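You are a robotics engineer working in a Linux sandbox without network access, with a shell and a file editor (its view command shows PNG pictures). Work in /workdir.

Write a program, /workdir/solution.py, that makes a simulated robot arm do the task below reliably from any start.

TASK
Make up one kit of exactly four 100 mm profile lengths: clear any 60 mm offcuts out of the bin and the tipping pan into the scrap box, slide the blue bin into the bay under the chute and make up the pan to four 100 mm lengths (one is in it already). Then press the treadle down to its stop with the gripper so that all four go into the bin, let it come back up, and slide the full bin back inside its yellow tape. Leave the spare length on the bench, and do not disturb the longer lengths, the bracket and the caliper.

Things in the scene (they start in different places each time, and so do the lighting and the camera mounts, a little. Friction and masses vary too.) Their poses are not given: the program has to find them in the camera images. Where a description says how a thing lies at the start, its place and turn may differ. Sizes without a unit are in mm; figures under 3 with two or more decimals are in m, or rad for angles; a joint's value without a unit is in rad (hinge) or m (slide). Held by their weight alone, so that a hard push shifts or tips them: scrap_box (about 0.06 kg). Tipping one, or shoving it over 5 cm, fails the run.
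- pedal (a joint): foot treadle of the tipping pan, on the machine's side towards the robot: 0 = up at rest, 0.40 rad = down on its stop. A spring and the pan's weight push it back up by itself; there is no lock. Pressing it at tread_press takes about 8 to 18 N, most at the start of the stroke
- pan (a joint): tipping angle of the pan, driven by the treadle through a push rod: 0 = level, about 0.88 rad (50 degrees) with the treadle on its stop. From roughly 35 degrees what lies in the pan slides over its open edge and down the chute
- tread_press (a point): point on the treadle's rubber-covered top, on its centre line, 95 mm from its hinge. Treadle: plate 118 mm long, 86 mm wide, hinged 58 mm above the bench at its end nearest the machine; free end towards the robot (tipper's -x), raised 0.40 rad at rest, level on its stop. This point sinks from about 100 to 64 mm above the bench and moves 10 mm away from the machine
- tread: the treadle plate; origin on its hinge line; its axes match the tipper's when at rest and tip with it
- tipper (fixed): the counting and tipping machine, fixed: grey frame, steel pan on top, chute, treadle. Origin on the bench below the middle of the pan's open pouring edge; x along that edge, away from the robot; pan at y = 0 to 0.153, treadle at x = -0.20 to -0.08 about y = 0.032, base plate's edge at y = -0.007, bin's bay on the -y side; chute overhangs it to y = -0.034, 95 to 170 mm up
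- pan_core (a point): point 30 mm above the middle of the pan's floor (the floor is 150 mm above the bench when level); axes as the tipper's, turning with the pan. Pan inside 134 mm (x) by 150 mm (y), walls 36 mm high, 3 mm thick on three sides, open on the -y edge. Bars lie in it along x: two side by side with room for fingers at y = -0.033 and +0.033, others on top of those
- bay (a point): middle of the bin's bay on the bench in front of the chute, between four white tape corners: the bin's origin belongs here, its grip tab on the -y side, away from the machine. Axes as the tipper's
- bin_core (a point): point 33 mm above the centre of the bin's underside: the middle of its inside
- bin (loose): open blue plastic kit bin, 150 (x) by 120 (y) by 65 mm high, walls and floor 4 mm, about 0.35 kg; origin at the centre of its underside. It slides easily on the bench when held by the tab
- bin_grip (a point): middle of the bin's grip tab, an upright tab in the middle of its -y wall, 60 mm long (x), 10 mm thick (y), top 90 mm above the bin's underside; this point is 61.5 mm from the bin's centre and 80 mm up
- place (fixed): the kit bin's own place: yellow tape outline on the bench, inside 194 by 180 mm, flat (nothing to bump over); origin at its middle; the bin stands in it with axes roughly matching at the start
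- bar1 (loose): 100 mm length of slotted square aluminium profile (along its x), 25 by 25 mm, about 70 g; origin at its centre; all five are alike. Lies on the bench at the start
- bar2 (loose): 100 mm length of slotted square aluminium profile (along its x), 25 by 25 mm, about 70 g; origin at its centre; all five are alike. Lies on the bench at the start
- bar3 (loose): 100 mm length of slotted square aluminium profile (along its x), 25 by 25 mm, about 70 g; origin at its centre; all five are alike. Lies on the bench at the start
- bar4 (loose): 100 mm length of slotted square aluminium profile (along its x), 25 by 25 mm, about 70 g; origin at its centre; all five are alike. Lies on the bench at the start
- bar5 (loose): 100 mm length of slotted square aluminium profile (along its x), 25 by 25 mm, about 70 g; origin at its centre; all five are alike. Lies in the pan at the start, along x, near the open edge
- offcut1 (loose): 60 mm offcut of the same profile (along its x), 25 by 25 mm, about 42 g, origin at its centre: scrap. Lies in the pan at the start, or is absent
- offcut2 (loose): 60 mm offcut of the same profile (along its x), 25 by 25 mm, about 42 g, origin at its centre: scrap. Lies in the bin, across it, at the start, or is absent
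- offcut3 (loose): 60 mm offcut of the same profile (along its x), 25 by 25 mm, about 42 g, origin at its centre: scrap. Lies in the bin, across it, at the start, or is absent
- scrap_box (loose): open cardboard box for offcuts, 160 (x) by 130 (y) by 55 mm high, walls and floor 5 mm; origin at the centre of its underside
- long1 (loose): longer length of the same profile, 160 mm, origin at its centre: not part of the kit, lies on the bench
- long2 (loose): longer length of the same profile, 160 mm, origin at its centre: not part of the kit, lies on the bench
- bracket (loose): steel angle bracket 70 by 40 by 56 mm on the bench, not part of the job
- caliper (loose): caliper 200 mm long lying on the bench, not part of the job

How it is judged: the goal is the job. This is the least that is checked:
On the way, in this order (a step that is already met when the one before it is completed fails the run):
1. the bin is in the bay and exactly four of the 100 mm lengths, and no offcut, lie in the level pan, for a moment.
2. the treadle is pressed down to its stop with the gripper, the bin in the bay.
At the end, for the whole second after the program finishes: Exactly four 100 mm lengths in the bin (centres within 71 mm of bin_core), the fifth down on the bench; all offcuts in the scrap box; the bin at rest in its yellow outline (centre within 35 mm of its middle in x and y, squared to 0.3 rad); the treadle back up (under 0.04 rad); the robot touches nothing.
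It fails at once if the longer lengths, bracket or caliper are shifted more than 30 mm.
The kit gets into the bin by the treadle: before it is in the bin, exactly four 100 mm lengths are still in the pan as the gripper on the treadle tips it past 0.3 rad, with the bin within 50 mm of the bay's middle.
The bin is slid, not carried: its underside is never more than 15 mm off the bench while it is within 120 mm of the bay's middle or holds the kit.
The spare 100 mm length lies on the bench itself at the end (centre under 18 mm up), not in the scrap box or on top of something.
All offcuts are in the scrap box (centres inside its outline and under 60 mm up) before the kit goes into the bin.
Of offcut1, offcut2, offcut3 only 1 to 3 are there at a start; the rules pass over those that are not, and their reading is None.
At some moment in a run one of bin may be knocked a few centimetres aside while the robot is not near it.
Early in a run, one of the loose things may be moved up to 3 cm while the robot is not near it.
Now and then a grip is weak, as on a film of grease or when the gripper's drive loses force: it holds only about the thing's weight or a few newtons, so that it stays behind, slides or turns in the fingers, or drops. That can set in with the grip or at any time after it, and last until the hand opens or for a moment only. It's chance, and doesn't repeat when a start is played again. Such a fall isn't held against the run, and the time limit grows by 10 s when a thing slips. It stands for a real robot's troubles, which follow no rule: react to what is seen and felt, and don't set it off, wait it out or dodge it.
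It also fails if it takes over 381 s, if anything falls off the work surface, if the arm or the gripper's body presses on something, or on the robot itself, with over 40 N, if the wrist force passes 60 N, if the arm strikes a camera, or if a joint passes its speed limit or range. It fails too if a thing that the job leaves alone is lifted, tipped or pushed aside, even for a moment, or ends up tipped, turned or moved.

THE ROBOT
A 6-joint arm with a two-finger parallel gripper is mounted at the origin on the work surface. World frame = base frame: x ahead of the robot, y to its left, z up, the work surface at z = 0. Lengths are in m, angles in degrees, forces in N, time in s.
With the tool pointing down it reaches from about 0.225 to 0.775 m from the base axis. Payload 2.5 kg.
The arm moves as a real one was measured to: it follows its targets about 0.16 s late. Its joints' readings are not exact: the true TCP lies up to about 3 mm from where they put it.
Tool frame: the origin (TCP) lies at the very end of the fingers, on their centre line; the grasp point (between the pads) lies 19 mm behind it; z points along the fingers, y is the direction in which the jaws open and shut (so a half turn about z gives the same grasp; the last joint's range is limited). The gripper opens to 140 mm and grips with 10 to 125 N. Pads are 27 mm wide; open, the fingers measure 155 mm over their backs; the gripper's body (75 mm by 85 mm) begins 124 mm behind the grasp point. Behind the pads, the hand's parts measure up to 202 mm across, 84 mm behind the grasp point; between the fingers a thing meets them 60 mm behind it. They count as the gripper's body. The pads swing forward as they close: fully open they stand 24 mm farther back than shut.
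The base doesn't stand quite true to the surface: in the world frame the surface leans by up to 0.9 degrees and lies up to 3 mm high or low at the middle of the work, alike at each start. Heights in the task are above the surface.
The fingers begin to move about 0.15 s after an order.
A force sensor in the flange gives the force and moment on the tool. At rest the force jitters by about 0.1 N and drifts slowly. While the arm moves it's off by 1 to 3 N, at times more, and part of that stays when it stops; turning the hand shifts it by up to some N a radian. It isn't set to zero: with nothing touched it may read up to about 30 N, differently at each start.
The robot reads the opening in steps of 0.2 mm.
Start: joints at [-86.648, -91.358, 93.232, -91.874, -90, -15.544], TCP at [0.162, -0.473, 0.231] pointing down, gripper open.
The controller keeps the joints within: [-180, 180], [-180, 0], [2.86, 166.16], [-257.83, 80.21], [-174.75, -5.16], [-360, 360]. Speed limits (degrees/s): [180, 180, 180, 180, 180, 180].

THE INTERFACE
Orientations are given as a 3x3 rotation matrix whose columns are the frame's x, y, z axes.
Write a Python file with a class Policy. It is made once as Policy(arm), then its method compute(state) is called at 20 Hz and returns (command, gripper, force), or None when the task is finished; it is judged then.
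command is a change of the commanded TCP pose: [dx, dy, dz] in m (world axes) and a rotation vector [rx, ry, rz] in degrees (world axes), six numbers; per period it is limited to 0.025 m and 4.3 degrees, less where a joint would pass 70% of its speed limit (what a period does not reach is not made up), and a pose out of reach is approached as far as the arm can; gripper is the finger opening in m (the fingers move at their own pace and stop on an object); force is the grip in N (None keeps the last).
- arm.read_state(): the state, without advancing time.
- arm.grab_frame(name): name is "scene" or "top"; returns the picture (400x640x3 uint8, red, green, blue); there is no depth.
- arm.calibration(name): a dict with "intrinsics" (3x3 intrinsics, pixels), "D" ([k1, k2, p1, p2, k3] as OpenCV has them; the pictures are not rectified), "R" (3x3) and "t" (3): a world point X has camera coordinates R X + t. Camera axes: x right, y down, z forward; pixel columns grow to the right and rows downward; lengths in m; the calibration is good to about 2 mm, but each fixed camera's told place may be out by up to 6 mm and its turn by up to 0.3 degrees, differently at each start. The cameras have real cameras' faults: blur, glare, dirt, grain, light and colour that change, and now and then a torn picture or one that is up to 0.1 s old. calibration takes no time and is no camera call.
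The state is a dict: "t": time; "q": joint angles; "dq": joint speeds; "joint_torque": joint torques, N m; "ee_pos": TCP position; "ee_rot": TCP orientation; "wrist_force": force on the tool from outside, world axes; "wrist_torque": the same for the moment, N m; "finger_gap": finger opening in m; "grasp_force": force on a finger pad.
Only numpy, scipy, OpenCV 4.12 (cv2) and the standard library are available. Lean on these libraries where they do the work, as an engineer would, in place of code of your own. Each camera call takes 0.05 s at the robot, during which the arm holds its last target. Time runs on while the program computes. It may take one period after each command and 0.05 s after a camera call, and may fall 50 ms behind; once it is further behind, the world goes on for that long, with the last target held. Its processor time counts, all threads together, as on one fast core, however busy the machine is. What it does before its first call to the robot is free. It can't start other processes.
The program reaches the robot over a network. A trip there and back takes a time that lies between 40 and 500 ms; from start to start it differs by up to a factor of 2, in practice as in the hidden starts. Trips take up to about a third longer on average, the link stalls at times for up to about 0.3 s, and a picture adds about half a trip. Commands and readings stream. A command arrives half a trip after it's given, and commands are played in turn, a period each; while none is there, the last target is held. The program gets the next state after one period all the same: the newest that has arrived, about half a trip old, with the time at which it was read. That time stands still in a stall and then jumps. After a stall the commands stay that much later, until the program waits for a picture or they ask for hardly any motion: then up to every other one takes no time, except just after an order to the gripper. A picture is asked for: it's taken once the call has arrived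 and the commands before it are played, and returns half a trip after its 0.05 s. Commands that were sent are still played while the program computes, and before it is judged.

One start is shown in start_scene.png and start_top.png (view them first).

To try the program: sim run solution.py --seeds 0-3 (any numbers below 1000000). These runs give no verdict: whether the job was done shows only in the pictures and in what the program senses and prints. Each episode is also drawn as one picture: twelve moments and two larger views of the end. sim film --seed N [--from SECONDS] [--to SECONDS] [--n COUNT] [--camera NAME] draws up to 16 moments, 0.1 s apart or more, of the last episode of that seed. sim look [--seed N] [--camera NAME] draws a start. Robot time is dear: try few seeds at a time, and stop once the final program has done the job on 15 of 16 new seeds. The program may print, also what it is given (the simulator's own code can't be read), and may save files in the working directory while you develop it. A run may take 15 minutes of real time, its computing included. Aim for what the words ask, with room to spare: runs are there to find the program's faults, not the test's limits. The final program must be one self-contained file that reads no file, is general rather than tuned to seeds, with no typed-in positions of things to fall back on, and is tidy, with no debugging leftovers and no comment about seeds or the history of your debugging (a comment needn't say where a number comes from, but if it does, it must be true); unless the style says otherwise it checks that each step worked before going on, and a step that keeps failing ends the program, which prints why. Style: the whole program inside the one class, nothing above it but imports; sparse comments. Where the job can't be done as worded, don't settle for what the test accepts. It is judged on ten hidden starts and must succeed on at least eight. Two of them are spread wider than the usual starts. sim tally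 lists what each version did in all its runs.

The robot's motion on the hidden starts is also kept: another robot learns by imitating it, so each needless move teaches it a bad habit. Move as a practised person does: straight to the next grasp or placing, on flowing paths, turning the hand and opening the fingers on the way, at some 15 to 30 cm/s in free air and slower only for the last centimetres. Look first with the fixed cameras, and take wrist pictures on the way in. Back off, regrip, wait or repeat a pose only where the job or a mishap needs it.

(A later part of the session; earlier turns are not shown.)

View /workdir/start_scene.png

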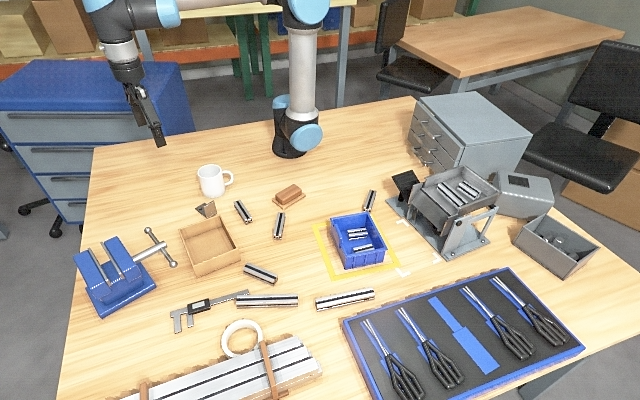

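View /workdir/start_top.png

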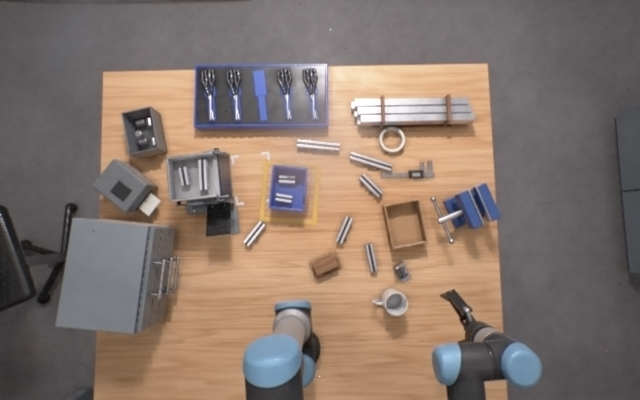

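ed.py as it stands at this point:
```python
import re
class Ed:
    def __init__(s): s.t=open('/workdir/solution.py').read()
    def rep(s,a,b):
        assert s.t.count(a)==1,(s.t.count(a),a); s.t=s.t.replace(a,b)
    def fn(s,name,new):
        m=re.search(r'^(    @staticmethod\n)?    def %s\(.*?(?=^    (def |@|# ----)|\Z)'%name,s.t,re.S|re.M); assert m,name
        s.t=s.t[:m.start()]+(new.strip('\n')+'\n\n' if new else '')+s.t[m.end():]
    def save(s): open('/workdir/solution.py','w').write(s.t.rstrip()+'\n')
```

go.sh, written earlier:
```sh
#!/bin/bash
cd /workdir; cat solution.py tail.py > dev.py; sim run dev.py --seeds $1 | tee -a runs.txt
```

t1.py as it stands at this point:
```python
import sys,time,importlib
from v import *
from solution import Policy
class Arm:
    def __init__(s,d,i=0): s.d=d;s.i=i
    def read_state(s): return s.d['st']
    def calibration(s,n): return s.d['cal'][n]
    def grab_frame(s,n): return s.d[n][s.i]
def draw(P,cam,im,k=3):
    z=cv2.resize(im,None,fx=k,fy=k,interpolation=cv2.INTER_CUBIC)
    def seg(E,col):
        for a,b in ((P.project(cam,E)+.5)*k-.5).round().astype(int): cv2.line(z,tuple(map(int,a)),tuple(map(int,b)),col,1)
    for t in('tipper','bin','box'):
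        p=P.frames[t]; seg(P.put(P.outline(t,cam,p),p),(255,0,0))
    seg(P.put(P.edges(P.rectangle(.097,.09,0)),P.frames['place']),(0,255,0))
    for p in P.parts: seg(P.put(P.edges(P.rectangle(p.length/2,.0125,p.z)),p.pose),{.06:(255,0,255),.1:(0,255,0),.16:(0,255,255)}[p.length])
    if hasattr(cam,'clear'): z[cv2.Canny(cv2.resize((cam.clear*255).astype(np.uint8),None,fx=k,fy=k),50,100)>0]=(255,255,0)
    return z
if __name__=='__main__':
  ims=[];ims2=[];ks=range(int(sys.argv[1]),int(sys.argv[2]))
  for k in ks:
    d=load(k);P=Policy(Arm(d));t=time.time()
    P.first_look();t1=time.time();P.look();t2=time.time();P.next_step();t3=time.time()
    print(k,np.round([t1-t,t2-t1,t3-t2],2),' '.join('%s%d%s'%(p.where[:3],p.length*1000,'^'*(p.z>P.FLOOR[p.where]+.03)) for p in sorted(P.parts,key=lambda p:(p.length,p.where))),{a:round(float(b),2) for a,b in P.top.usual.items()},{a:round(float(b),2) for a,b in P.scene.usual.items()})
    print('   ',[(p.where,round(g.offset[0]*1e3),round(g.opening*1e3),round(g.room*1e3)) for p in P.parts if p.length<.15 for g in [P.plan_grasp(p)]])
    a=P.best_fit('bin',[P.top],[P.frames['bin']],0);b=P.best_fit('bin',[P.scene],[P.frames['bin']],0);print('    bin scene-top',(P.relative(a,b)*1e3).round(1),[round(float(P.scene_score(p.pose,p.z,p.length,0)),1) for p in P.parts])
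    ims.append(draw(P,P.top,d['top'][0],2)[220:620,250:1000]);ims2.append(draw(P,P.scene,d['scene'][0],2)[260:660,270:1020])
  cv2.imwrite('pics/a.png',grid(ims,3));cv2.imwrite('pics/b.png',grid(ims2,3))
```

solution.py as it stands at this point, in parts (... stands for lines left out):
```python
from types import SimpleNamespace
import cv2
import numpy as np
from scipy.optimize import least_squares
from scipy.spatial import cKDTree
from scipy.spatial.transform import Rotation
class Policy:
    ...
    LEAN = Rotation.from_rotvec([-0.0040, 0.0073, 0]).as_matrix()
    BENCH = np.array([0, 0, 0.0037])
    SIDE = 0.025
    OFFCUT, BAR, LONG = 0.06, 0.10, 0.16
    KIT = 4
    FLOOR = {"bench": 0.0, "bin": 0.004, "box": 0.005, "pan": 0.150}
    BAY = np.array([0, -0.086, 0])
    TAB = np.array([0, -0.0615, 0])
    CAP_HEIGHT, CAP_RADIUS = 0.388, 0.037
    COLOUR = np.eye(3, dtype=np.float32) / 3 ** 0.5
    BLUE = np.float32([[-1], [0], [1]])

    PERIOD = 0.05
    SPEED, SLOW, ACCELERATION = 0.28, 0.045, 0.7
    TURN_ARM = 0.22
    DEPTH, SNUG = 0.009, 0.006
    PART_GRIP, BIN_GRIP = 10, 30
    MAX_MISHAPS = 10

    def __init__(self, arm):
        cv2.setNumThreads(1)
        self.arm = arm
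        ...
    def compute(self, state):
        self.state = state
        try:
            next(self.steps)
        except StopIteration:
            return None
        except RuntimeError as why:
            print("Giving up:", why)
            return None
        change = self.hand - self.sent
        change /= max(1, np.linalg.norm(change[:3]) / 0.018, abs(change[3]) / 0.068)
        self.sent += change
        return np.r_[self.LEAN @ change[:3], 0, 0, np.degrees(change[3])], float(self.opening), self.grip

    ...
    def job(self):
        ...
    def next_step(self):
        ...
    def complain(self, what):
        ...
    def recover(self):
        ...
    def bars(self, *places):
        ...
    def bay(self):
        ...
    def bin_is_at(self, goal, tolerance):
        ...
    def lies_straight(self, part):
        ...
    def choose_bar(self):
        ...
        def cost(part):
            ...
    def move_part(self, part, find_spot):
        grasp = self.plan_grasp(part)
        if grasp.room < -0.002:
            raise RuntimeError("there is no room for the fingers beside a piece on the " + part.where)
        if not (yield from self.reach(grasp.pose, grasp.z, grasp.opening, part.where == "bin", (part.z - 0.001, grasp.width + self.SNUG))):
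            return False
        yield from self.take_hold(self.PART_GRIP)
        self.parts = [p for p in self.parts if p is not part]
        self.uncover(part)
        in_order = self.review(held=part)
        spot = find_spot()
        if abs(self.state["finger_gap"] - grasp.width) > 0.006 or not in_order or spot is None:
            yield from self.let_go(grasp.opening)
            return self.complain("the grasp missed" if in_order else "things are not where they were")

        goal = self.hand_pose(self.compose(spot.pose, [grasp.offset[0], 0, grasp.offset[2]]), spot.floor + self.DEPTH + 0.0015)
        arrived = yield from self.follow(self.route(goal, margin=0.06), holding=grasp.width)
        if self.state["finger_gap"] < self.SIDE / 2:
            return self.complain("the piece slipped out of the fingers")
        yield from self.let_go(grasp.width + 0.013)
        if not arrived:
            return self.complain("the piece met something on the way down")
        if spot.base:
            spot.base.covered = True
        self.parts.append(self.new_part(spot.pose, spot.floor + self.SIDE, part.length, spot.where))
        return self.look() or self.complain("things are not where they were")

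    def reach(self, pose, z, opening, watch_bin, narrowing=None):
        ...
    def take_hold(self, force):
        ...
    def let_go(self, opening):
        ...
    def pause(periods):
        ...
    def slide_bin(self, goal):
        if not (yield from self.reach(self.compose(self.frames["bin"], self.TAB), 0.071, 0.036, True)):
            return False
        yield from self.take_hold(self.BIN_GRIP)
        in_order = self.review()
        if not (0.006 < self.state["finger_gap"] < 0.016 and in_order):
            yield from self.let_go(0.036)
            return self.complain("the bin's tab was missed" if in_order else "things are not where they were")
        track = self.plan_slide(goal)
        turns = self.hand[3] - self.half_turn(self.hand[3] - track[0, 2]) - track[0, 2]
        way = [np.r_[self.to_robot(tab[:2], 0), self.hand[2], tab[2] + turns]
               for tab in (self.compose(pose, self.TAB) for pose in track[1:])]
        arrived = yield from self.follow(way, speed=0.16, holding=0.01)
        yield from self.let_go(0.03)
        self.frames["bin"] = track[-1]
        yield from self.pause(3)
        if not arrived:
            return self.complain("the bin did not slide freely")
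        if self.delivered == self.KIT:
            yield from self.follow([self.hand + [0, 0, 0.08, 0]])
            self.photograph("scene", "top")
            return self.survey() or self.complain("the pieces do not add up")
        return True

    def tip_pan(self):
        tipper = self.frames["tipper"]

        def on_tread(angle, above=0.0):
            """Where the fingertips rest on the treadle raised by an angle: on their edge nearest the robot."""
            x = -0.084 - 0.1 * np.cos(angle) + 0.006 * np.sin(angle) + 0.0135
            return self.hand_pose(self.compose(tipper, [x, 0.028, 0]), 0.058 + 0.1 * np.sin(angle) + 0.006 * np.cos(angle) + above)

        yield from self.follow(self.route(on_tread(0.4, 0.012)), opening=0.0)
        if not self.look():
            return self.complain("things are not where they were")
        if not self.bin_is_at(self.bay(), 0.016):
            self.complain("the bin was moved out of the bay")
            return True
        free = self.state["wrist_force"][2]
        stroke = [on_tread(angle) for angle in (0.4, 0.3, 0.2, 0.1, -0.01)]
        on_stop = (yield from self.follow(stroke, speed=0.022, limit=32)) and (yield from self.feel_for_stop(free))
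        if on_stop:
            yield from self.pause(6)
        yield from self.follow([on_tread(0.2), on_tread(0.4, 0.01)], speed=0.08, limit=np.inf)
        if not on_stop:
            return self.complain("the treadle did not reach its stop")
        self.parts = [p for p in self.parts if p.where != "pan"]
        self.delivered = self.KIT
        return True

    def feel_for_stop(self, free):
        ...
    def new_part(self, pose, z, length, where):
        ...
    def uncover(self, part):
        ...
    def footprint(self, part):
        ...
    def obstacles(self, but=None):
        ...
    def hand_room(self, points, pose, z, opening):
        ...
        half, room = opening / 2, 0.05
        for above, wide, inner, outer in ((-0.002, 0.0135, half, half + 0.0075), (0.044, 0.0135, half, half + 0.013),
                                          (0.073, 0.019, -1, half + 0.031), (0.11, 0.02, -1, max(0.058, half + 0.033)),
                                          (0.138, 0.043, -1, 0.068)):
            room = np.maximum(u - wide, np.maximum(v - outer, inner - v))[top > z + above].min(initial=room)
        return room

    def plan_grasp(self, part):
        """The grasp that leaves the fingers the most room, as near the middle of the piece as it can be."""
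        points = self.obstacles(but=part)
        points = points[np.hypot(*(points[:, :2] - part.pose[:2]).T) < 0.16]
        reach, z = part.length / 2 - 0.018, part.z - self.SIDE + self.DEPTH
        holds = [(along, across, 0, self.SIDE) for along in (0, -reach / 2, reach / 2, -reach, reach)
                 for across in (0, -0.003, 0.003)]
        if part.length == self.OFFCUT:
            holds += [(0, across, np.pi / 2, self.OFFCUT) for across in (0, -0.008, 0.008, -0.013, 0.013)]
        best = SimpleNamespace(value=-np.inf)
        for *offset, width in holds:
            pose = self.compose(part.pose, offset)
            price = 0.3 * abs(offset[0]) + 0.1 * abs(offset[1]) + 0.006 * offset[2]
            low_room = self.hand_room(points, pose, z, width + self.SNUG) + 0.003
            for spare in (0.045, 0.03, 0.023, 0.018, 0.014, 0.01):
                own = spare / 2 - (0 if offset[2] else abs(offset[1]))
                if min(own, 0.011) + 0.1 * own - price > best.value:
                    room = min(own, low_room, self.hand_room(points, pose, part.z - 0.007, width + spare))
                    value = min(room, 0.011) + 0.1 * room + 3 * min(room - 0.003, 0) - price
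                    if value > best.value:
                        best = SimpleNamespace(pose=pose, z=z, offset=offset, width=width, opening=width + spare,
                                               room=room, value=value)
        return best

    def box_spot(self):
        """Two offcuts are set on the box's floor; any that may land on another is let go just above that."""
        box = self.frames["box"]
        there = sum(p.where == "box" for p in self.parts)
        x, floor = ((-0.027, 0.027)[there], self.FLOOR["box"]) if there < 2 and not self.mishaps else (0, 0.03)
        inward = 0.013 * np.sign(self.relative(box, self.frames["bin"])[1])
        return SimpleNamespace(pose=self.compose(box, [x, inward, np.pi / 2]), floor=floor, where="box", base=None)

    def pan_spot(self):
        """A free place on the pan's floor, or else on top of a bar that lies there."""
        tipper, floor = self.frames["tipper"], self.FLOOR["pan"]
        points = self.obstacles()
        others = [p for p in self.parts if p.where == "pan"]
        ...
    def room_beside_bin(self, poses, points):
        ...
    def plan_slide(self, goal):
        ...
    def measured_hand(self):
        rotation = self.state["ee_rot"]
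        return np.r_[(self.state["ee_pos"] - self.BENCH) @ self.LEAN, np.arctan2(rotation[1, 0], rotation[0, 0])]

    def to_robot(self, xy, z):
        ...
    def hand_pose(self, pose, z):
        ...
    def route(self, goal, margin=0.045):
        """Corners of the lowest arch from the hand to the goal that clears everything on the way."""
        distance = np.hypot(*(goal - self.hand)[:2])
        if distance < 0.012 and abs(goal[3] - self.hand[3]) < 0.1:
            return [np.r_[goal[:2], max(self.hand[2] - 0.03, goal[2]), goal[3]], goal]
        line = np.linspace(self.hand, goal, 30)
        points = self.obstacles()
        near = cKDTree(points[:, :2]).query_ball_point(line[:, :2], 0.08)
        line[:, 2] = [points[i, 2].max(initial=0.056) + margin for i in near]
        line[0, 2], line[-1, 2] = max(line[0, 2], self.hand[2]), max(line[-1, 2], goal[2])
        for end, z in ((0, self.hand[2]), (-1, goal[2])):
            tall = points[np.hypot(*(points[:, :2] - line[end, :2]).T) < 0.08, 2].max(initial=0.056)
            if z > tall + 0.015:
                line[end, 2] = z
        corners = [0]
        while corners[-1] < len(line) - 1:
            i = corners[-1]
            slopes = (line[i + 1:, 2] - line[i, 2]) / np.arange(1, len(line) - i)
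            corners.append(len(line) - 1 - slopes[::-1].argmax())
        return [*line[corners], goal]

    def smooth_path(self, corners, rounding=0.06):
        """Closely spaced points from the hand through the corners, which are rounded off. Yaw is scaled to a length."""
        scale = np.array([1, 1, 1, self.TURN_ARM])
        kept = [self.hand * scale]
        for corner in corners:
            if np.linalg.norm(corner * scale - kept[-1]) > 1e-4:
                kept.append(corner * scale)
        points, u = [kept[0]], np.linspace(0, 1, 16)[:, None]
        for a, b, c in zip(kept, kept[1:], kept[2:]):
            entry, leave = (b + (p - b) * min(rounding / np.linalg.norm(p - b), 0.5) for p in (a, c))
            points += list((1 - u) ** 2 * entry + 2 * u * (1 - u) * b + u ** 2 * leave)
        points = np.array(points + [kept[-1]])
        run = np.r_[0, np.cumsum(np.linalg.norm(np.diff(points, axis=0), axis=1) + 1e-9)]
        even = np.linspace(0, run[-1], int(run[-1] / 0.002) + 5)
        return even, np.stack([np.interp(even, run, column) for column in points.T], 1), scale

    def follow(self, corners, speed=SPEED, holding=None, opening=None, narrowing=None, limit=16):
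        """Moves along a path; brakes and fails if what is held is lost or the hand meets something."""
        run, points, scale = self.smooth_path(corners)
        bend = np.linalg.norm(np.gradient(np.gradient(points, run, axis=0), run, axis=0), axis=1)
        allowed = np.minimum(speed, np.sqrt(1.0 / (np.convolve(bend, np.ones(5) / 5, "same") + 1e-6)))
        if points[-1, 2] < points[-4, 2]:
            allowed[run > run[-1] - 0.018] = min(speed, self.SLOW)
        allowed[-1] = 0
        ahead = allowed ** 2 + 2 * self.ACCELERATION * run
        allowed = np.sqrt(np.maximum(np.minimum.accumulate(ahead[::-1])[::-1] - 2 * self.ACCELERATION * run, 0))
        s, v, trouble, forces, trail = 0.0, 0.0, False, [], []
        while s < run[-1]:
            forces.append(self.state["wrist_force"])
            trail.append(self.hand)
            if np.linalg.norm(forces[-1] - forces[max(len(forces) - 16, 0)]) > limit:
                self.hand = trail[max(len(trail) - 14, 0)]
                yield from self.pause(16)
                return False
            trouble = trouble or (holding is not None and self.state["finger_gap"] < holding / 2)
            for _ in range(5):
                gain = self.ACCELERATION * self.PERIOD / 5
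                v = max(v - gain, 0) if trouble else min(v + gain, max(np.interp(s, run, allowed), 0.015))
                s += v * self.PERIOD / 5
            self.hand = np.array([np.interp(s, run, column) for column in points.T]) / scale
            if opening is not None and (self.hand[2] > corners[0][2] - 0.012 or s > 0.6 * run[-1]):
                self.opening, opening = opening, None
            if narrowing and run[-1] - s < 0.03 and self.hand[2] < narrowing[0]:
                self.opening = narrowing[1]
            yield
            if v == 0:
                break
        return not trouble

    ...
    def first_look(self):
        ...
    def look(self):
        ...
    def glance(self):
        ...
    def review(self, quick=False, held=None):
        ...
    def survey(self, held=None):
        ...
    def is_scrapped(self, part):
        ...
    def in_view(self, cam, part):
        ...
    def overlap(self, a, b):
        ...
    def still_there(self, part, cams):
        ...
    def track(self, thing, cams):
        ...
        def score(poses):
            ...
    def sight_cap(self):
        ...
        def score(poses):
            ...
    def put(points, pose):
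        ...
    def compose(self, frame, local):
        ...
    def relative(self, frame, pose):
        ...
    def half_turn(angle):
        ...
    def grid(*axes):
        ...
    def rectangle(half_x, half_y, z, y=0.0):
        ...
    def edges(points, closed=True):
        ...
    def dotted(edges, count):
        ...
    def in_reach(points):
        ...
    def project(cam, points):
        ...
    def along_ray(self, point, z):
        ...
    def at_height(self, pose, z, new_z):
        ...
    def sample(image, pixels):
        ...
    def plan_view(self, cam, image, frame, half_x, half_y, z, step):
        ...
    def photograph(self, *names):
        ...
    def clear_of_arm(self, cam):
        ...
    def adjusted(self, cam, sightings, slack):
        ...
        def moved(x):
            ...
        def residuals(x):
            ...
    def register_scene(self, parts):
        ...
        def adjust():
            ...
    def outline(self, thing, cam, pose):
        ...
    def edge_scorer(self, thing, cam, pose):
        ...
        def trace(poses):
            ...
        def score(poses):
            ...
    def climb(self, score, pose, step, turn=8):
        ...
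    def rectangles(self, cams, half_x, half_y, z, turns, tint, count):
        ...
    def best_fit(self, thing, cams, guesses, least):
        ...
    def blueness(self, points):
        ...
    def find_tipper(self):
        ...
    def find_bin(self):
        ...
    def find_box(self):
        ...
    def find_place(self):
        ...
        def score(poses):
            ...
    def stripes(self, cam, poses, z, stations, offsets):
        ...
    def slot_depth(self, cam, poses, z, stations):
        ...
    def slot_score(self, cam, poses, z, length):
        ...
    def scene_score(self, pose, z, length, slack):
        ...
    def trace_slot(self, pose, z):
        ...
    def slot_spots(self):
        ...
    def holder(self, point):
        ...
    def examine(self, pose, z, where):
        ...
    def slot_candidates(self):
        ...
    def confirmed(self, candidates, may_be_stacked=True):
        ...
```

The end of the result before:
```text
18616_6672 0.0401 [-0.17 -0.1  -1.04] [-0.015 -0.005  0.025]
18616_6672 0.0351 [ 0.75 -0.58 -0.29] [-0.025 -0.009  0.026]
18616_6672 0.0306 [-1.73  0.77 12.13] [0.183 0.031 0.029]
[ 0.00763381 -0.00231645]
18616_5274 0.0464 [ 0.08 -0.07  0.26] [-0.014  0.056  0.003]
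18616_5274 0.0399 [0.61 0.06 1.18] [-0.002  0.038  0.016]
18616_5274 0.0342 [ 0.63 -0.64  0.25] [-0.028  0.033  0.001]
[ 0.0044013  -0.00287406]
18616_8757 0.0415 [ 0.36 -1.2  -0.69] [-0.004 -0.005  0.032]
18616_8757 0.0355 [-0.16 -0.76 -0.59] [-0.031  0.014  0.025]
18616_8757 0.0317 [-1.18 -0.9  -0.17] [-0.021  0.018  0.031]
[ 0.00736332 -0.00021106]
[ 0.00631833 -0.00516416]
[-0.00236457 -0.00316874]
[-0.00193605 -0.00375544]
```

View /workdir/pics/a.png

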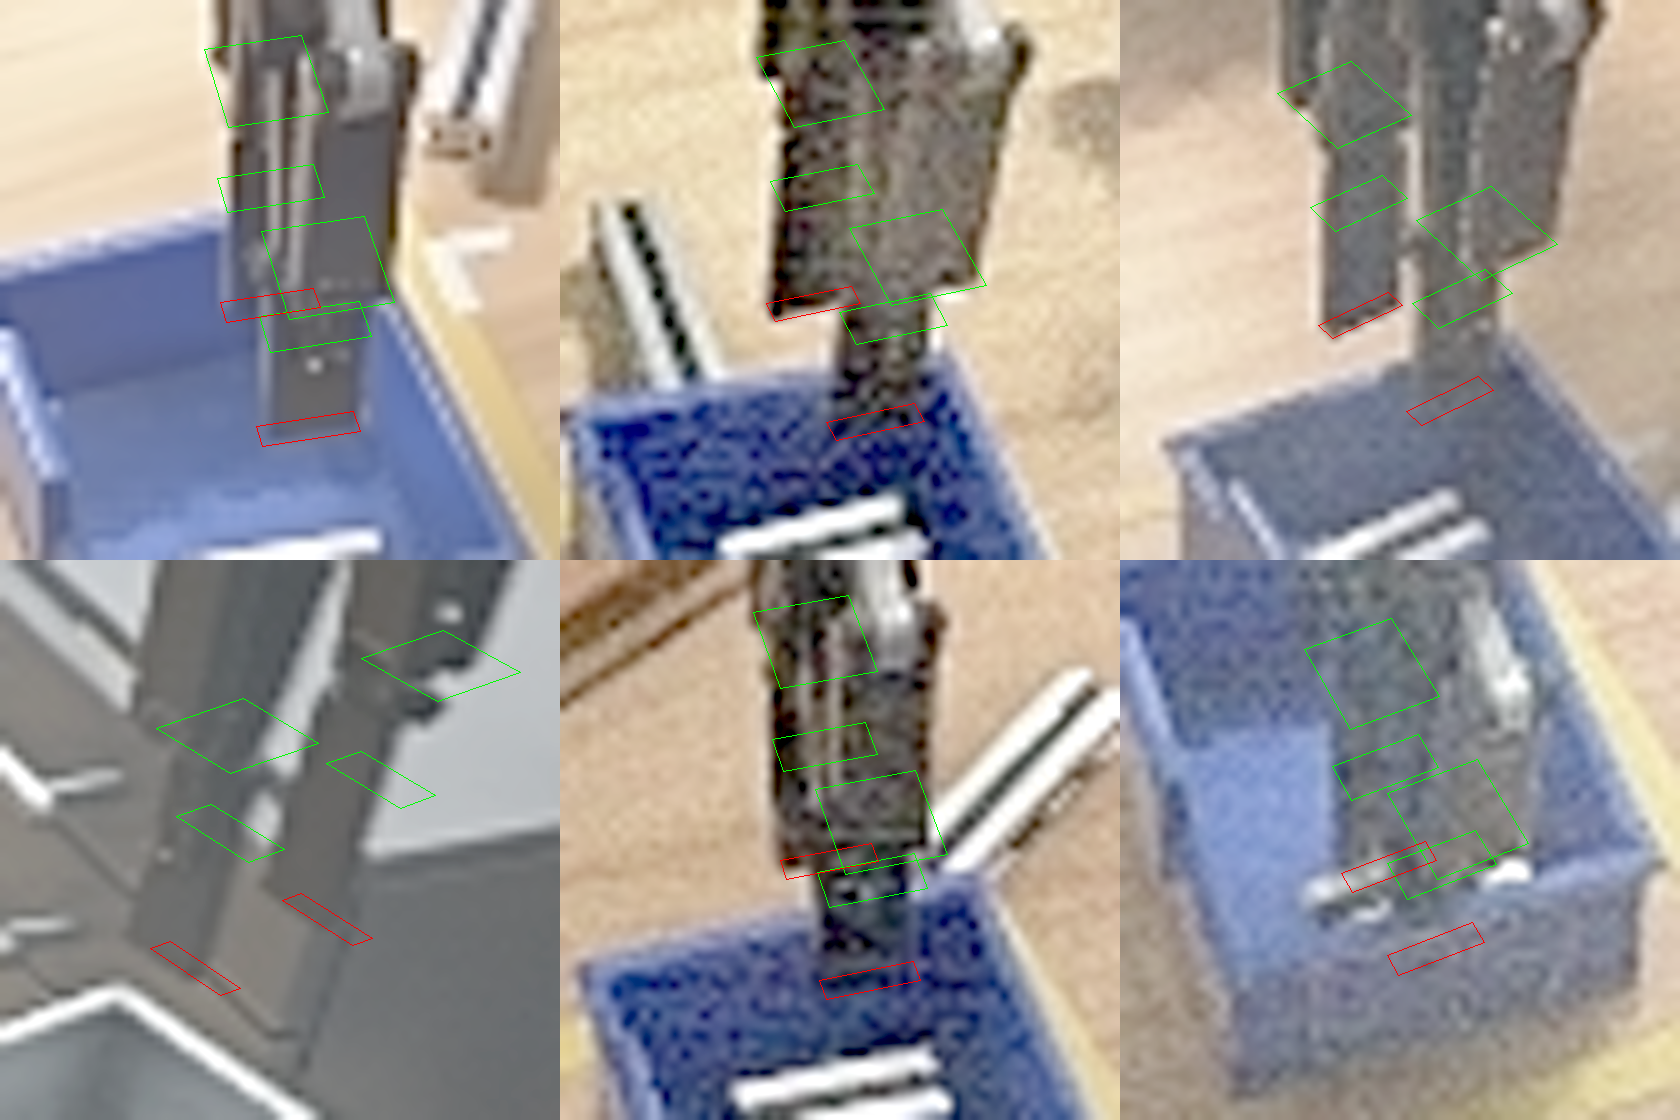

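```bash
cd /workdir; cat solution.py tail.py > exp4.py; cat >> exp4.py <<'E'
    def job(s):
        s.first_look(); b=s.frames['bin']
        yield from s.follow(s.route(s.hand_pose(s.compose(b,[0,0.01,np.pi/2]),.12)),opening=.039)
        s.look()
        P=lambda x,z: s.hand_pose(s.compose(b,[-x,0,np.pi/2]),z)
        end=.046
        for d in(.01,.025,.031,.037,.044,.051,.058):
            yield from s.follow([P(end-.018,s.hand[2]),P(end-.018,.065-d)],speed=.08)
            yield from s.pause(8); f0=s.state['wrist_force']; x=end-.018; rec=[]
            while x<end+.001:
                x+=.0005; s.hand=P(x,.065-d); yield
                rec.append((s.measured_hand(),s.state['wrist_force']-f0))
            for i in range(10):
                yield; rec.append((s.measured_hand(),s.state['wrist_force']-f0))
            a=P(0,0)[:2];u=(P(1,0)[:2]-a);u/=np.linalg.norm(u)
            print('depth',d,'end',round(x,4),' '.join('%.1f:%.1f'%((h[:2]-a)@u*1e3,-f[:2]@u) for h,f in rec[8::2]))
            end=x
        yield from s.follow([P(end-.015,s.hand[2]),P(end-.015,.12)],speed=.08)
E
sim run exp4.py --seeds 1
```

```text
seed 1: ran (32.1 s, 0.72 s of it while the program computed)
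  peaks (forces smoothed over 0.04 s; joint_speed as a share of its limit): {'wrist_N': 1.02, 'joint_speed': 0.25}
  printed:
    log /workdir/log/run_18837_2813.pkl
    depth 0.01 end 0.047 29.3:1.0 30.4:1.0 31.3:1.2 32.2:0.5 33.2:0.9 34.1:0.7 35.3:0.5 36.3:0.4 37.2:0.8 38.3:1.6 39.3:1.0 40.3:0.9 41.0:1.6 42.3:1.5 43.3:1.0 44.2:0.8 45.2:1.1 46.3:0.8 46.9:1.0 47.1:0.7
    depth 0.025 end 0.048 30.4:0.7 31.1:0.6 32.2:1.0 33.3:0.8 34.3:0.7 35.1:0.8 36.2:0.9 37.3:1.2 38.3:0.9 39.3:0.9 40.2:0.9 41.3:1.5 42.2:1.5 43.0:0.8 44.3:0.9 45.3:0.9 46.3:0.7 47.1:1.0 47.9:1.1 48.1:1.0
    depth 0.031 end 0.049 31.1:0.5 32.2:0.1 33.3:1.1 34.2:0.4 35.1:0.9 36.0:0.5 37.1:1.0 38.3:0.4 39.3:0.8 40.2:0.3 41.3:0.9 42.3:0.9 43.2:0.8 44.2:0.4 45.2:0.8 46.3:0.5 47.3:0.7 48.3:0.8 48.8:1.0 49.1:1.0
    depth 0.037 end 0.05 32.3:-0.1 33.2:0.1 34.3:0.6 35.2:0.5 35.9:0.7 37.1:0.9 38.1:0.5 39.3:0.4 40.3:0.5 41.3:1.0 42.3:0.4 43.3:0.7 44.3:0.9 45.3:1.1 46.2:1.5 47.2:1.3 48.2:1.5 49.2:2.0 49.6:1.9 50.0:1.8
    depth 0.044 end 0.051 33.3:-0.1 34.2:0.3 35.2:0.4 36.1:0.0 37.2:-0.1 38.1:0.1 39.2:0.1 40.2:0.5 41.0:0.4 41.9:0.8 43.2:0.3 44.2:0.3 45.2:0.2 46.2:0.1 47.2:-0.0 48.2:0.4 49.2:0.5 50.1:0.8 50.7:1.2 50.9:1.4
    depth 0.051 end 0.052 34.3:-0.5 35.2:-0.2 36.1:-0.4 37.1:0.1 38.2:-0.6 39.2:-0.6 40.2:-0.2 41.2:-0.3 42.2:-0.2 43.2:-0.1 44.2:-0.1 45.1:0.1 46.1:-0.2 47.2:0.0 48.1:0.1 49.2:0.4 50.1:0.0 51.1:0.2 51.7:0.6 51.9:0.7
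    depth 0.058 end 0.053 35.3:0.0 35.9:0.2 36.6:0.3 37.6:0.3 38.5:0.4 39.4:0.2 40.3:0.4 41.5:0.4 42.5:0.1 43.4:0.2 44.4:0.5 45.5:0.9 46.4:0.8 47.5:0.9 48.5:0.3 49.5:0.7 50.4:0.4 51.5:0.3 52.3:1.4 52.8:1.3
seed 1 drawn, picture: /workdir/pics/film_31_1.png
1 run
```

```bash
cd /workdir; python3 - <<'E'
from ed import Ed
e=Ed()
e.rep("""        change /= max(1, np.linalg.norm(change[:3]) / 0.018, abs(change[3]) / 0.068)
        self.sent += change
        return np.r_[self.LEAN @ change[:3], 0, 0, np.degrees(change[3])], float(self.opening), self.grip
""","""        change /= max(1, np.linalg.norm(change[:3]) / 0.018, np.linalg.norm(change[3:]) / 0.068)
        before, after = Rotation.from_euler("ZX", [self.sent[3:], self.sent[3:] + change[3:]])
        self.sent += change
        return np.r_[self.SLOPE @ change[:3], (after * before.inv()).as_rotvec(degrees=True)], float(self.opening), self.grip
""")
e.t=e.t.replace("self.LEAN","self.SLOPE").replace("    LEAN = ","    SLOPE = ")
e.rep("DEPTH, SNUG = 0.009, 0.006","DEPTH, SNUG, LEAN = 0.009, 0.006, 0.22")
e.fn('reach','''
    def reach(self, aim, check_aim):
        """Brings the open fingers down to the grasp that aim() gives, if asked after a look from just above it."""
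        grasp = aim()
        if check_aim or not self.cap_sightings:
            pose, z, _ = grasp.way[0]
            above = self.hand_pose(pose, max(z + 0.04, grasp.top + 0.085 * (grasp.width > 0.02)))
            yield from self.follow(self.route(above), opening=grasp.opening)
            if not (self.glance() if self.cap_sightings else self.look()):
                return self.complain("something was moved")
            grasp = aim()
        first, *rest = [self.hand_pose(*point) for point in grasp.way]
        narrowing = (grasp.top - 0.001 - 0.005 * len(rest[:1]), grasp.width + self.SNUG)
        arrived = yield from self.follow(self.route(first) + rest, opening=grasp.opening, narrowing=narrowing)
        return grasp if arrived else self.complain("the fingers met something")
''')
e.rep("""        grasp = self.plan_grasp(part)
        if grasp.room < -0.002:
            raise RuntimeError("there is no room for the fingers beside a piece on the " + part.where)
        if not (yield from self.reach(grasp.pose, grasp.z, grasp.opening, part.where == "bin", (part.z - 0.001, grasp.width + self.SNUG))):
            return False
""","""        if self.plan_grasp(part).room < 0.001:
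            raise RuntimeError("there is no room for the fingers beside a piece (%s)" % part.where)
        grasp = yield from self.reach(lambda: self.plan_grasp(part), check_aim=part.where == "bin")
        if not grasp:
            return False
""")
e.rep("""        if not (yield from self.reach(self.compose(self.frames["bin"], self.TAB), 0.071, 0.036, True)):""","""        if not (yield from self.reach(self.tab_grasp, check_aim=True)):""")
e.fn('hand_room','''
    def hand_room(self, points, pose, z, opening, lean=0.0):
        """The least sideways distance from the hand, with its fingertips at height z, to the points."""
        u, v, h = self.put(points - [*pose[:2], z], [0, 0, -pose[2]]).T
        u, v, h = abs(u), abs(v + lean * h), h - lean * v
        half, room = opening / 2, 0.05
        for bottom, wide, inner, outer in ((-0.002, 0.0135, half, half + 0.0075), (0.031, 0.0135, half, half + 0.014),
                                           (0.072, 0.019, -1, half + 0.032), (0.11, 0.02, -1, max(0.058, half + 0.033)),
                                           (0.138, 0.043, -1, 0.068)):
            room = np.maximum(u - wide, np.maximum(v - outer, inner - v))[h > bottom].min(initial=room)
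        return room
''')
e.fn('plan_grasp','''
    def plan_grasp(self, part):
        """The grasp that leaves the fingers the most room, as near the middle of the piece as it can be.

        Beside a high wall the hand goes in leaning away from it and straightens at the bottom.
        """
        points = self.obstacles(but=part)
        points = points[(np.hypot(*(points[:, :2] - part.pose[:2]).T) < 0.15) & (points[:, 2] > part.z - self.SIDE)]
        reach, z = part.length / 2 - 0.018, part.z - self.SIDE + self.DEPTH
        holds = [([along, 0, 0], self.SIDE) for along in (0, -reach / 2, reach / 2, -reach, reach)]
        if part.length == self.OFFCUT:
            holds += [([0, across, np.pi / 2], self.OFFCUT) for across in (0, -0.007, 0.007, -0.013, 0.013)]
        loose_walls = part.where in ("bin", "box")
        best = SimpleNamespace(value=-np.inf)
        for offset, width in holds:
            pose = self.compose(part.pose, offset)
            at_bottom = self.hand_room(points, pose, z, width + self.SNUG) + (0.007 if loose_walls else 0.002)
            for lean, spare in self.grid([0, -self.LEAN, self.LEAN][:1 + 2 * loose_walls], [0.045, 0.03, 0.023, 0.018, 0.014, 0.01, 0.006]):
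                price = 0.3 * abs(offset[0]) + 0.1 * abs(offset[1]) + 0.005 * offset[2] + 0.008 * abs(lean)
                if 1.1 * min(spare / 2, at_bottom) - price <= best.value:
                    continue
                room = min(spare / 2, at_bottom, self.hand_room(points, pose, part.z - 0.009, width + spare, lean))
                value = min(room, 0.011) + 0.1 * room + 3 * min(room - 0.003, 0) - price
                if value > best.value:
                    entry = [(self.compose(pose, [0, -0.055 * lean, 0]), part.z + 0.046, lean), (pose, part.z - 0.009, lean)]
                    best = SimpleNamespace(way=entry * bool(lean) + [(pose, z, 0)], top=part.z, offset=offset, width=width,
                                           opening=width + spare, room=room, value=value)
        return best

    def tab_grasp(self):
        return SimpleNamespace(way=[(self.compose(self.frames["bin"], self.TAB), 0.071, 0)], top=0.08, width=0.01, opening=0.036)
''')
e.fn('hand_pose','''
    def hand_pose(self, pose, z, lean=0.0):
        """The hand's (x, y, z, yaw, lean) at a pose, turned the shorter way."""
        yaw = self.hand[3] + self.half_turn(pose[2] - self.hand[3])
        if abs(yaw) > 4:
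            yaw -= np.pi * np.sign(yaw)
        return np.r_[self.to_robot(pose[:2], z), z, yaw, lean * np.cos(yaw - pose[2])]
''')
e.rep("rotation[0, 0])]","rotation[0, 0]), 0]")
e.rep("""        if distance < 0.012 and abs(goal[3] - self.hand[3]) < 0.1:
            return [np.r_[goal[:2], max(self.hand[2] - 0.03, goal[2]), goal[3]], goal]
""","""        if distance < 0.018 and abs(goal[3] - self.hand[3]) < 0.15:
            return [np.r_[goal[:2], max(self.hand[2] - 0.015, goal[2]), goal[3:]], goal]
""")
e.rep("np.array([1, 1, 1, self.TURN_ARM])","np.array([1, 1, 1, self.TURN_ARM, self.TURN_ARM])")
e.rep("self.hand[2], tab[2] + turns]","self.hand[2], tab[2] + turns, 0]")
e.rep("self.hand + [0, 0, 0.08, 0]","self.hand + [0, 0, 0.08, 0, 0]")
e.rep("run[-1] - s < 0.03 and","run[-1] - s < 0.07 and")
e.rep("on_tread(0.4, 0.012)","on_tread(0.4, 0.005)")
e.rep("speed=0.022","speed=0.025")
e.save()
s=open('t1.py').read()
s=s.replace("round(g.room*1e3))","round(g.room*1e3),g.way[0][2])")
s=s.replace("    a=P.best_fit","    #a=P.best_fit")
open('t1.py','w').write(s)
E
export OPENBLAS_NUM_THREADS=1; python3 t1.py 0 12 | sed 's/np.float64//g'; ./go.sh 4-7
```

```text
0 [1.84 0.06 0.02] bin60 bin60 pan60 ben100 ben100 ben100 ben100 pan100 ben160 ben160 {'bin': 1.94, 'box': 1.05} {'bin': 2.22, 'box': 1.81}
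    [('bench', 0, 48, 10, 0), ('bench', 0, 43, 7, 0), ('bin', 0, 43, 9, (0.22)), ('pan', 0, 48, 11, 0), ('bench', 0, 70, 20, 0), ('bin', 0, 43, 9, (-0.22)), ('pan', 0, 55, 15, 0), ('bench', 0, 70, 22, 0)]
1 [2.28 0.08 0.01] pan60 ben100 ben100 ben100 ben100 pan100 ben160 ben160 {'bin': 2.16, 'box': 1.0} {'bin': 1.86, 'box': 1.73}
    [('bench', 0, 39, 7, 0), ('bench', 0, 55, 15, 0), ('pan', 0, 43, 9, 0), ('pan', 0, 55, 15, 0), ('bench', 0, 55, 15, 0), ('bench', 0, 70, 22, 0)]
2 [1.15 0.06 0.01] bin60 pan60 ben100 ben100 ben100 ben100 pan100 ben160 ben160 {'bin': 2.17, 'box': 1.31} {'bin': 2.28, 'box': 1.71}
    [('pan', 0, 48, 9, 0), ('bin', 0, 39, 7, (-0.22)), ('bench', 0, 55, 15, 0), ('pan', 0, 55, 15, 0), ('bench', 0, 70, 22, 0), ('bench', 0, 70, 22, 0), ('bench', 0, 70, 18, 0)]
3 [1.46 0.07 0.02] bin60 pan60 ben100 ben100 ben100 ben100 pan100 ben160 ben160 {'bin': 2.24, 'box': 1.3} {'bin': 2.16, 'box': 1.88}
    [('bench', 0, 70, 22, 0), ('bin', 0, 39, 7, (-0.22)), ('bench', 0, 70, 22, 0), ('bench', 0, 70, 22, 0), ('bench', 0, 70, 22, 0), ('pan', 0, 55, 13, 0), ('pan', 0, 48, 11, 0)]
4 [1.17 0.09 0.01] bin60 ben100 ben100 ben100 ben100 pan100 ben160 ben160 {'bin': 2.23, 'box': 1.57} {'bin': 2.1, 'box': 1.85}
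    [('pan', 0, 55, 15, 0), ('bench', 0, 55, 15, 0), ('bench', 0, 55, 15, 0), ('bin', 0, 43, 8, (-0.22)), ('bench', 0, 70, 18, 0), ('bench', 0, 70, 22, 0)]
5 [1.1  0.07 0.02] bin60 bin60 ben100 ben100 ben100 ben100 pan100 ben160 ben160 {'bin': 2.07, 'box': 0.96} {'bin': 2.21, 'box': 2.17}
    [('bin', 0, 39, 7, (0.22)), ('bench', 0, 70, 20, 0), ('bench', 0, 70, 22, 0), ('bench', 0, 55, 12, 0), ('bin', 0, 48, 9, (-0.22)), ('bench', 0, 70, 22, 0), ('pan', 0, 70, 22, 0)]
6 [1.2  0.08 0.02] bin60 bin60 pan60 ben100 ben100 ben100 ben100 pan100 ben160 ben160 {'bin': 2.21, 'box': 1.52} {'bin': 1.93, 'box': 2.13}
    [('pan', 0, 48, 11, 0), ('bin', 0, 43, 7, (0.22)), ('bin', 0, 43, 9, (-0.22)), ('pan', 0, 48, 11, 0), ('bench', 0, 70, 22, 0), ('bench', 0, 55, 15, 0), ('bench', 0, 70, 22, 0), ('bench', 0, 70, 22, 0)]
7 [1.15 0.08 0.02] bin60 bin60 pan60 ben100 ben100 ben100 ben100 pan100 ben160 ben160 {'bin': 2.21, 'box': 1.53} {'bin': 2.37, 'box': 1.7}
    [('pan', 0, 48, 12, 0), ('pan', 0, 48, 12, 0), ('bin', 0, 43, 7, (-0.22)), ('bench', 0, 70, 22, 0), ('bench', 0, 70, 22, 0), ('bin', 0, 43, 9, (0.22)), ('bench', 0, 70, 16, 0), ('bench', 0, 48, 12, 0)]
8 [1.13 0.06 0.02] bin60 bin60 ben100 ben100 ben100 ben100 pan100 ben160 ben160 {'bin': 2.12, 'box': 1.72} {'bin': 2.25, 'box': 2.05}
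    [('bin', 0, 43, 9, (-0.22)), ('pan', 0, 43, 9, 0), ('bin', 0, 39, 6, (0.22)), ('bench', 0, 48, 12, 0), ('bench', 0, 70, 22, 0), ('bench', 0, 70, 21, 0), ('bench', 0, 70, 18, 0)]
9 [1.07 0.07 0.01] bin60 ben100 ben100 ben100 ben100 pan100 ben160 ben160 {'bin': 2.18, 'box': 1.25} {'bin': 2.36, 'box': 2.17}
    [('bin', 0, 43, 8, (-0.22)), ('bench', 0, 70, 22, 0), ('bench', 0, 70, 20, 0), ('bench', 0, 70, 22, 0), ('bench', 0, 55, 12, 0), ('pan', 0, 70, 22, 0)]
10 [1.19 0.06 0.02] bin60 bin60 ben100 ben100 ben100 ben100 pan100 ben160 ben160 {'bin': 2.23, 'box': 1.56} {'bin': 1.95, 'box': 1.96}
    [('bench', 0, 70, 22, 0), ('bin', 0, 39, 7, (0.22)), ('pan', 0, 70, 22, 0), ('bin', 0, 43, 9, (-0.22)), ('bench', 0, 70, 19, 0), ('bench', 0, 48, 12, 0), ('bench', 0, 48, 12, 0)]
11 [1.28 0.07 0.02] bin60 bin60 ben100 ben100 ben100 ben100 pan100 ben160 ben160 {'bin': 1.68, 'box': 0.96} {'bin': 2.37, 'box': 2.15}
    [('pan', 0, 70, 22, 0), ('bench', 0, 70, 13, 0), ('bench', 0, 55, 12, 0), ('bin', 0, 43, 9, (-0.22)), ('bin', 0, 43, 8, (0.22)), ('bench', 0, 43, 8, 0), ('bench', 0, 70, 22, 0)]
seed 4: ran (68.18 s, 1.47 s of it while the program computed)
  peaks (forces smoothed over 0.04 s; joint_speed as a share of its limit): {'wrist_N': 28.28, 'joint_speed': 0.42}
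  printed:
    log /workdir/log/run_19017_6672.pkl
    0.6 move_part ('bin', 0.06, [0.611, -0.046, 1.389]) cal [0. 0.]
      11.8 survey True box60 ben100 ben100 ben100 ben100 pan100 ben160 ben160
      11.8 bench 0.1 [ 0.548 -0.26   0.045] lost
    11.8 move_part ('pan', 0.1, [0.588, 0.288, 2.224]) cal [ 7.8 -3.2]
    19.9 move_part ('bench', 0.1, [0.411, 0.118, 2.503]) cal [ 7.3 -2.7]
        placed err [2.  1.5]
    27.1 move_part ('bench', 0.1, [0.54, -0.192, 0.259]) cal [ 7.  -2.7]
        placed err [3.  2.3]
    35.7 move_part ('bench', 0.1, [0.539, -0.244, 0.064]) cal [ 7.2 -3.2]
        placed err [0.  2.6]
    44.5 slide_bin  cal [ 7.1 -3.5]
        placed err [0.  1.6]
    50.5 tip_pan  cal [ 7.3 -3.6]
        stop True 0.0605 2.5 17.0
    59.2 slide_bin  cal [ 7.3 -3.5]
      66.5 survey True box60 ben100 ben160 ben160
    Done: the kit is in the bin and the bin is in its place.
seed 5: stopped at 16.92 s: the force at the wrist passed 60 N (16.92 s, 1.01 s of it while the program computed)
  peaks (forces smoothed over 0.04 s; joint_speed as a share of its limit): {'wrist_N': 60.44, 'joint_speed': 0.36}
  printed:
    log /workdir/log/run_19018_5274.pkl
    0.8 move_part ('bin', 0.06, [0.625, 0.007, 1.414]) cal [0. 0.]
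    12.3 move_part ('bin', 0.06, [0.554, 0.024, 1.487]) cal [ 4.1 -2.6]
seed 6: stopped at 16.60 s: the force at the wrist passed 60 N (16.6 s, 1.49 s of it while the program computed)
  peaks (forces smoothed over 0.04 s; joint_speed as a share of its limit): {'wrist_N': 68.94, 'joint_speed': 0.32}
  printed:
    log /workdir/log/run_19017_8757.pkl
    0.6 move_part ('bin', 0.06, [0.539, -0.004, 1.747]) cal [0. 0.]
      11.9 survey True bin60 box60 pan60 ben100 ben100 ben100 ben100 pan100 ben160 ben160
      11.9 bin moved [-0. 33. 54.]
      11.9 bin 0.06 [ 0.471 -0.017  1.744] lost
    11.9 move_part ('bin', 0.06, [0.471, 0.01, 1.769]) cal [ 7.1 -0.2]
seed 7: stopped at 60.27 s: the force at the wrist passed 60 N (60.27 s, 1.5 s of it while the program computed)
  peaks (forces smoothed over 0.04 s; joint_speed as a share of its limit): {'wrist_N': 62.79, 'joint_speed': 0.47}
  printed:
    log /workdir/log/run_19019_4140.pkl
    0.8 move_part ('bin', 0.06, [0.643, -0.147, 1.673]) cal [-0.  0.]
    11.9 move_part ('bin', 0.06, [0.572, -0.162, 1.67]) cal [ 0.7 -1.1]
    16.7 s: the fingers met something
      20.2 survey True bin60 box60 pan60 ben100 ben100 ben100 ben100 pan100 ben160 ben160
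    20.2 move_part ('bin', 0.06, [0.544, -0.148, 1.662]) cal [ 0.7 -1.1]
        placed err [0. 0.]
        placed err [ 0. -0.]
    29.2 move_part ('pan', 0.06, [0.632, 0.291, 2.786]) cal [ 2.7 -1.6]
    39.4 move_part ('bench', 0.1, [0.482, -0.072, 0.932]) cal [ 2.7 -1. ]
    44.3 s: the piece slipped out of the fingers
      48.3 survey True box60 box60^ box60^ ben100 ben100 ben100 ben100 pan100 ben160 ben160
    48.3 move_part ('bench', 0.1, [0.458, 0.081, 0.471]) cal [ 4.5 -1.7]
        placed err [0. 0.]
    57.2 move_part ('bench', 0.1, [0.488, -0.077, 0.82]) cal [ 4.6 -2.9]
seed 4 drawn, picture: /workdir/pics/film_35_4.png
seed 5 drawn, picture: /workdir/pics/film_35_5.png
seed 6 drawn, picture: /workdir/pics/film_35_6.png
seed 7 drawn, picture: /workdir/pics/film_35_7.png
4 run
```

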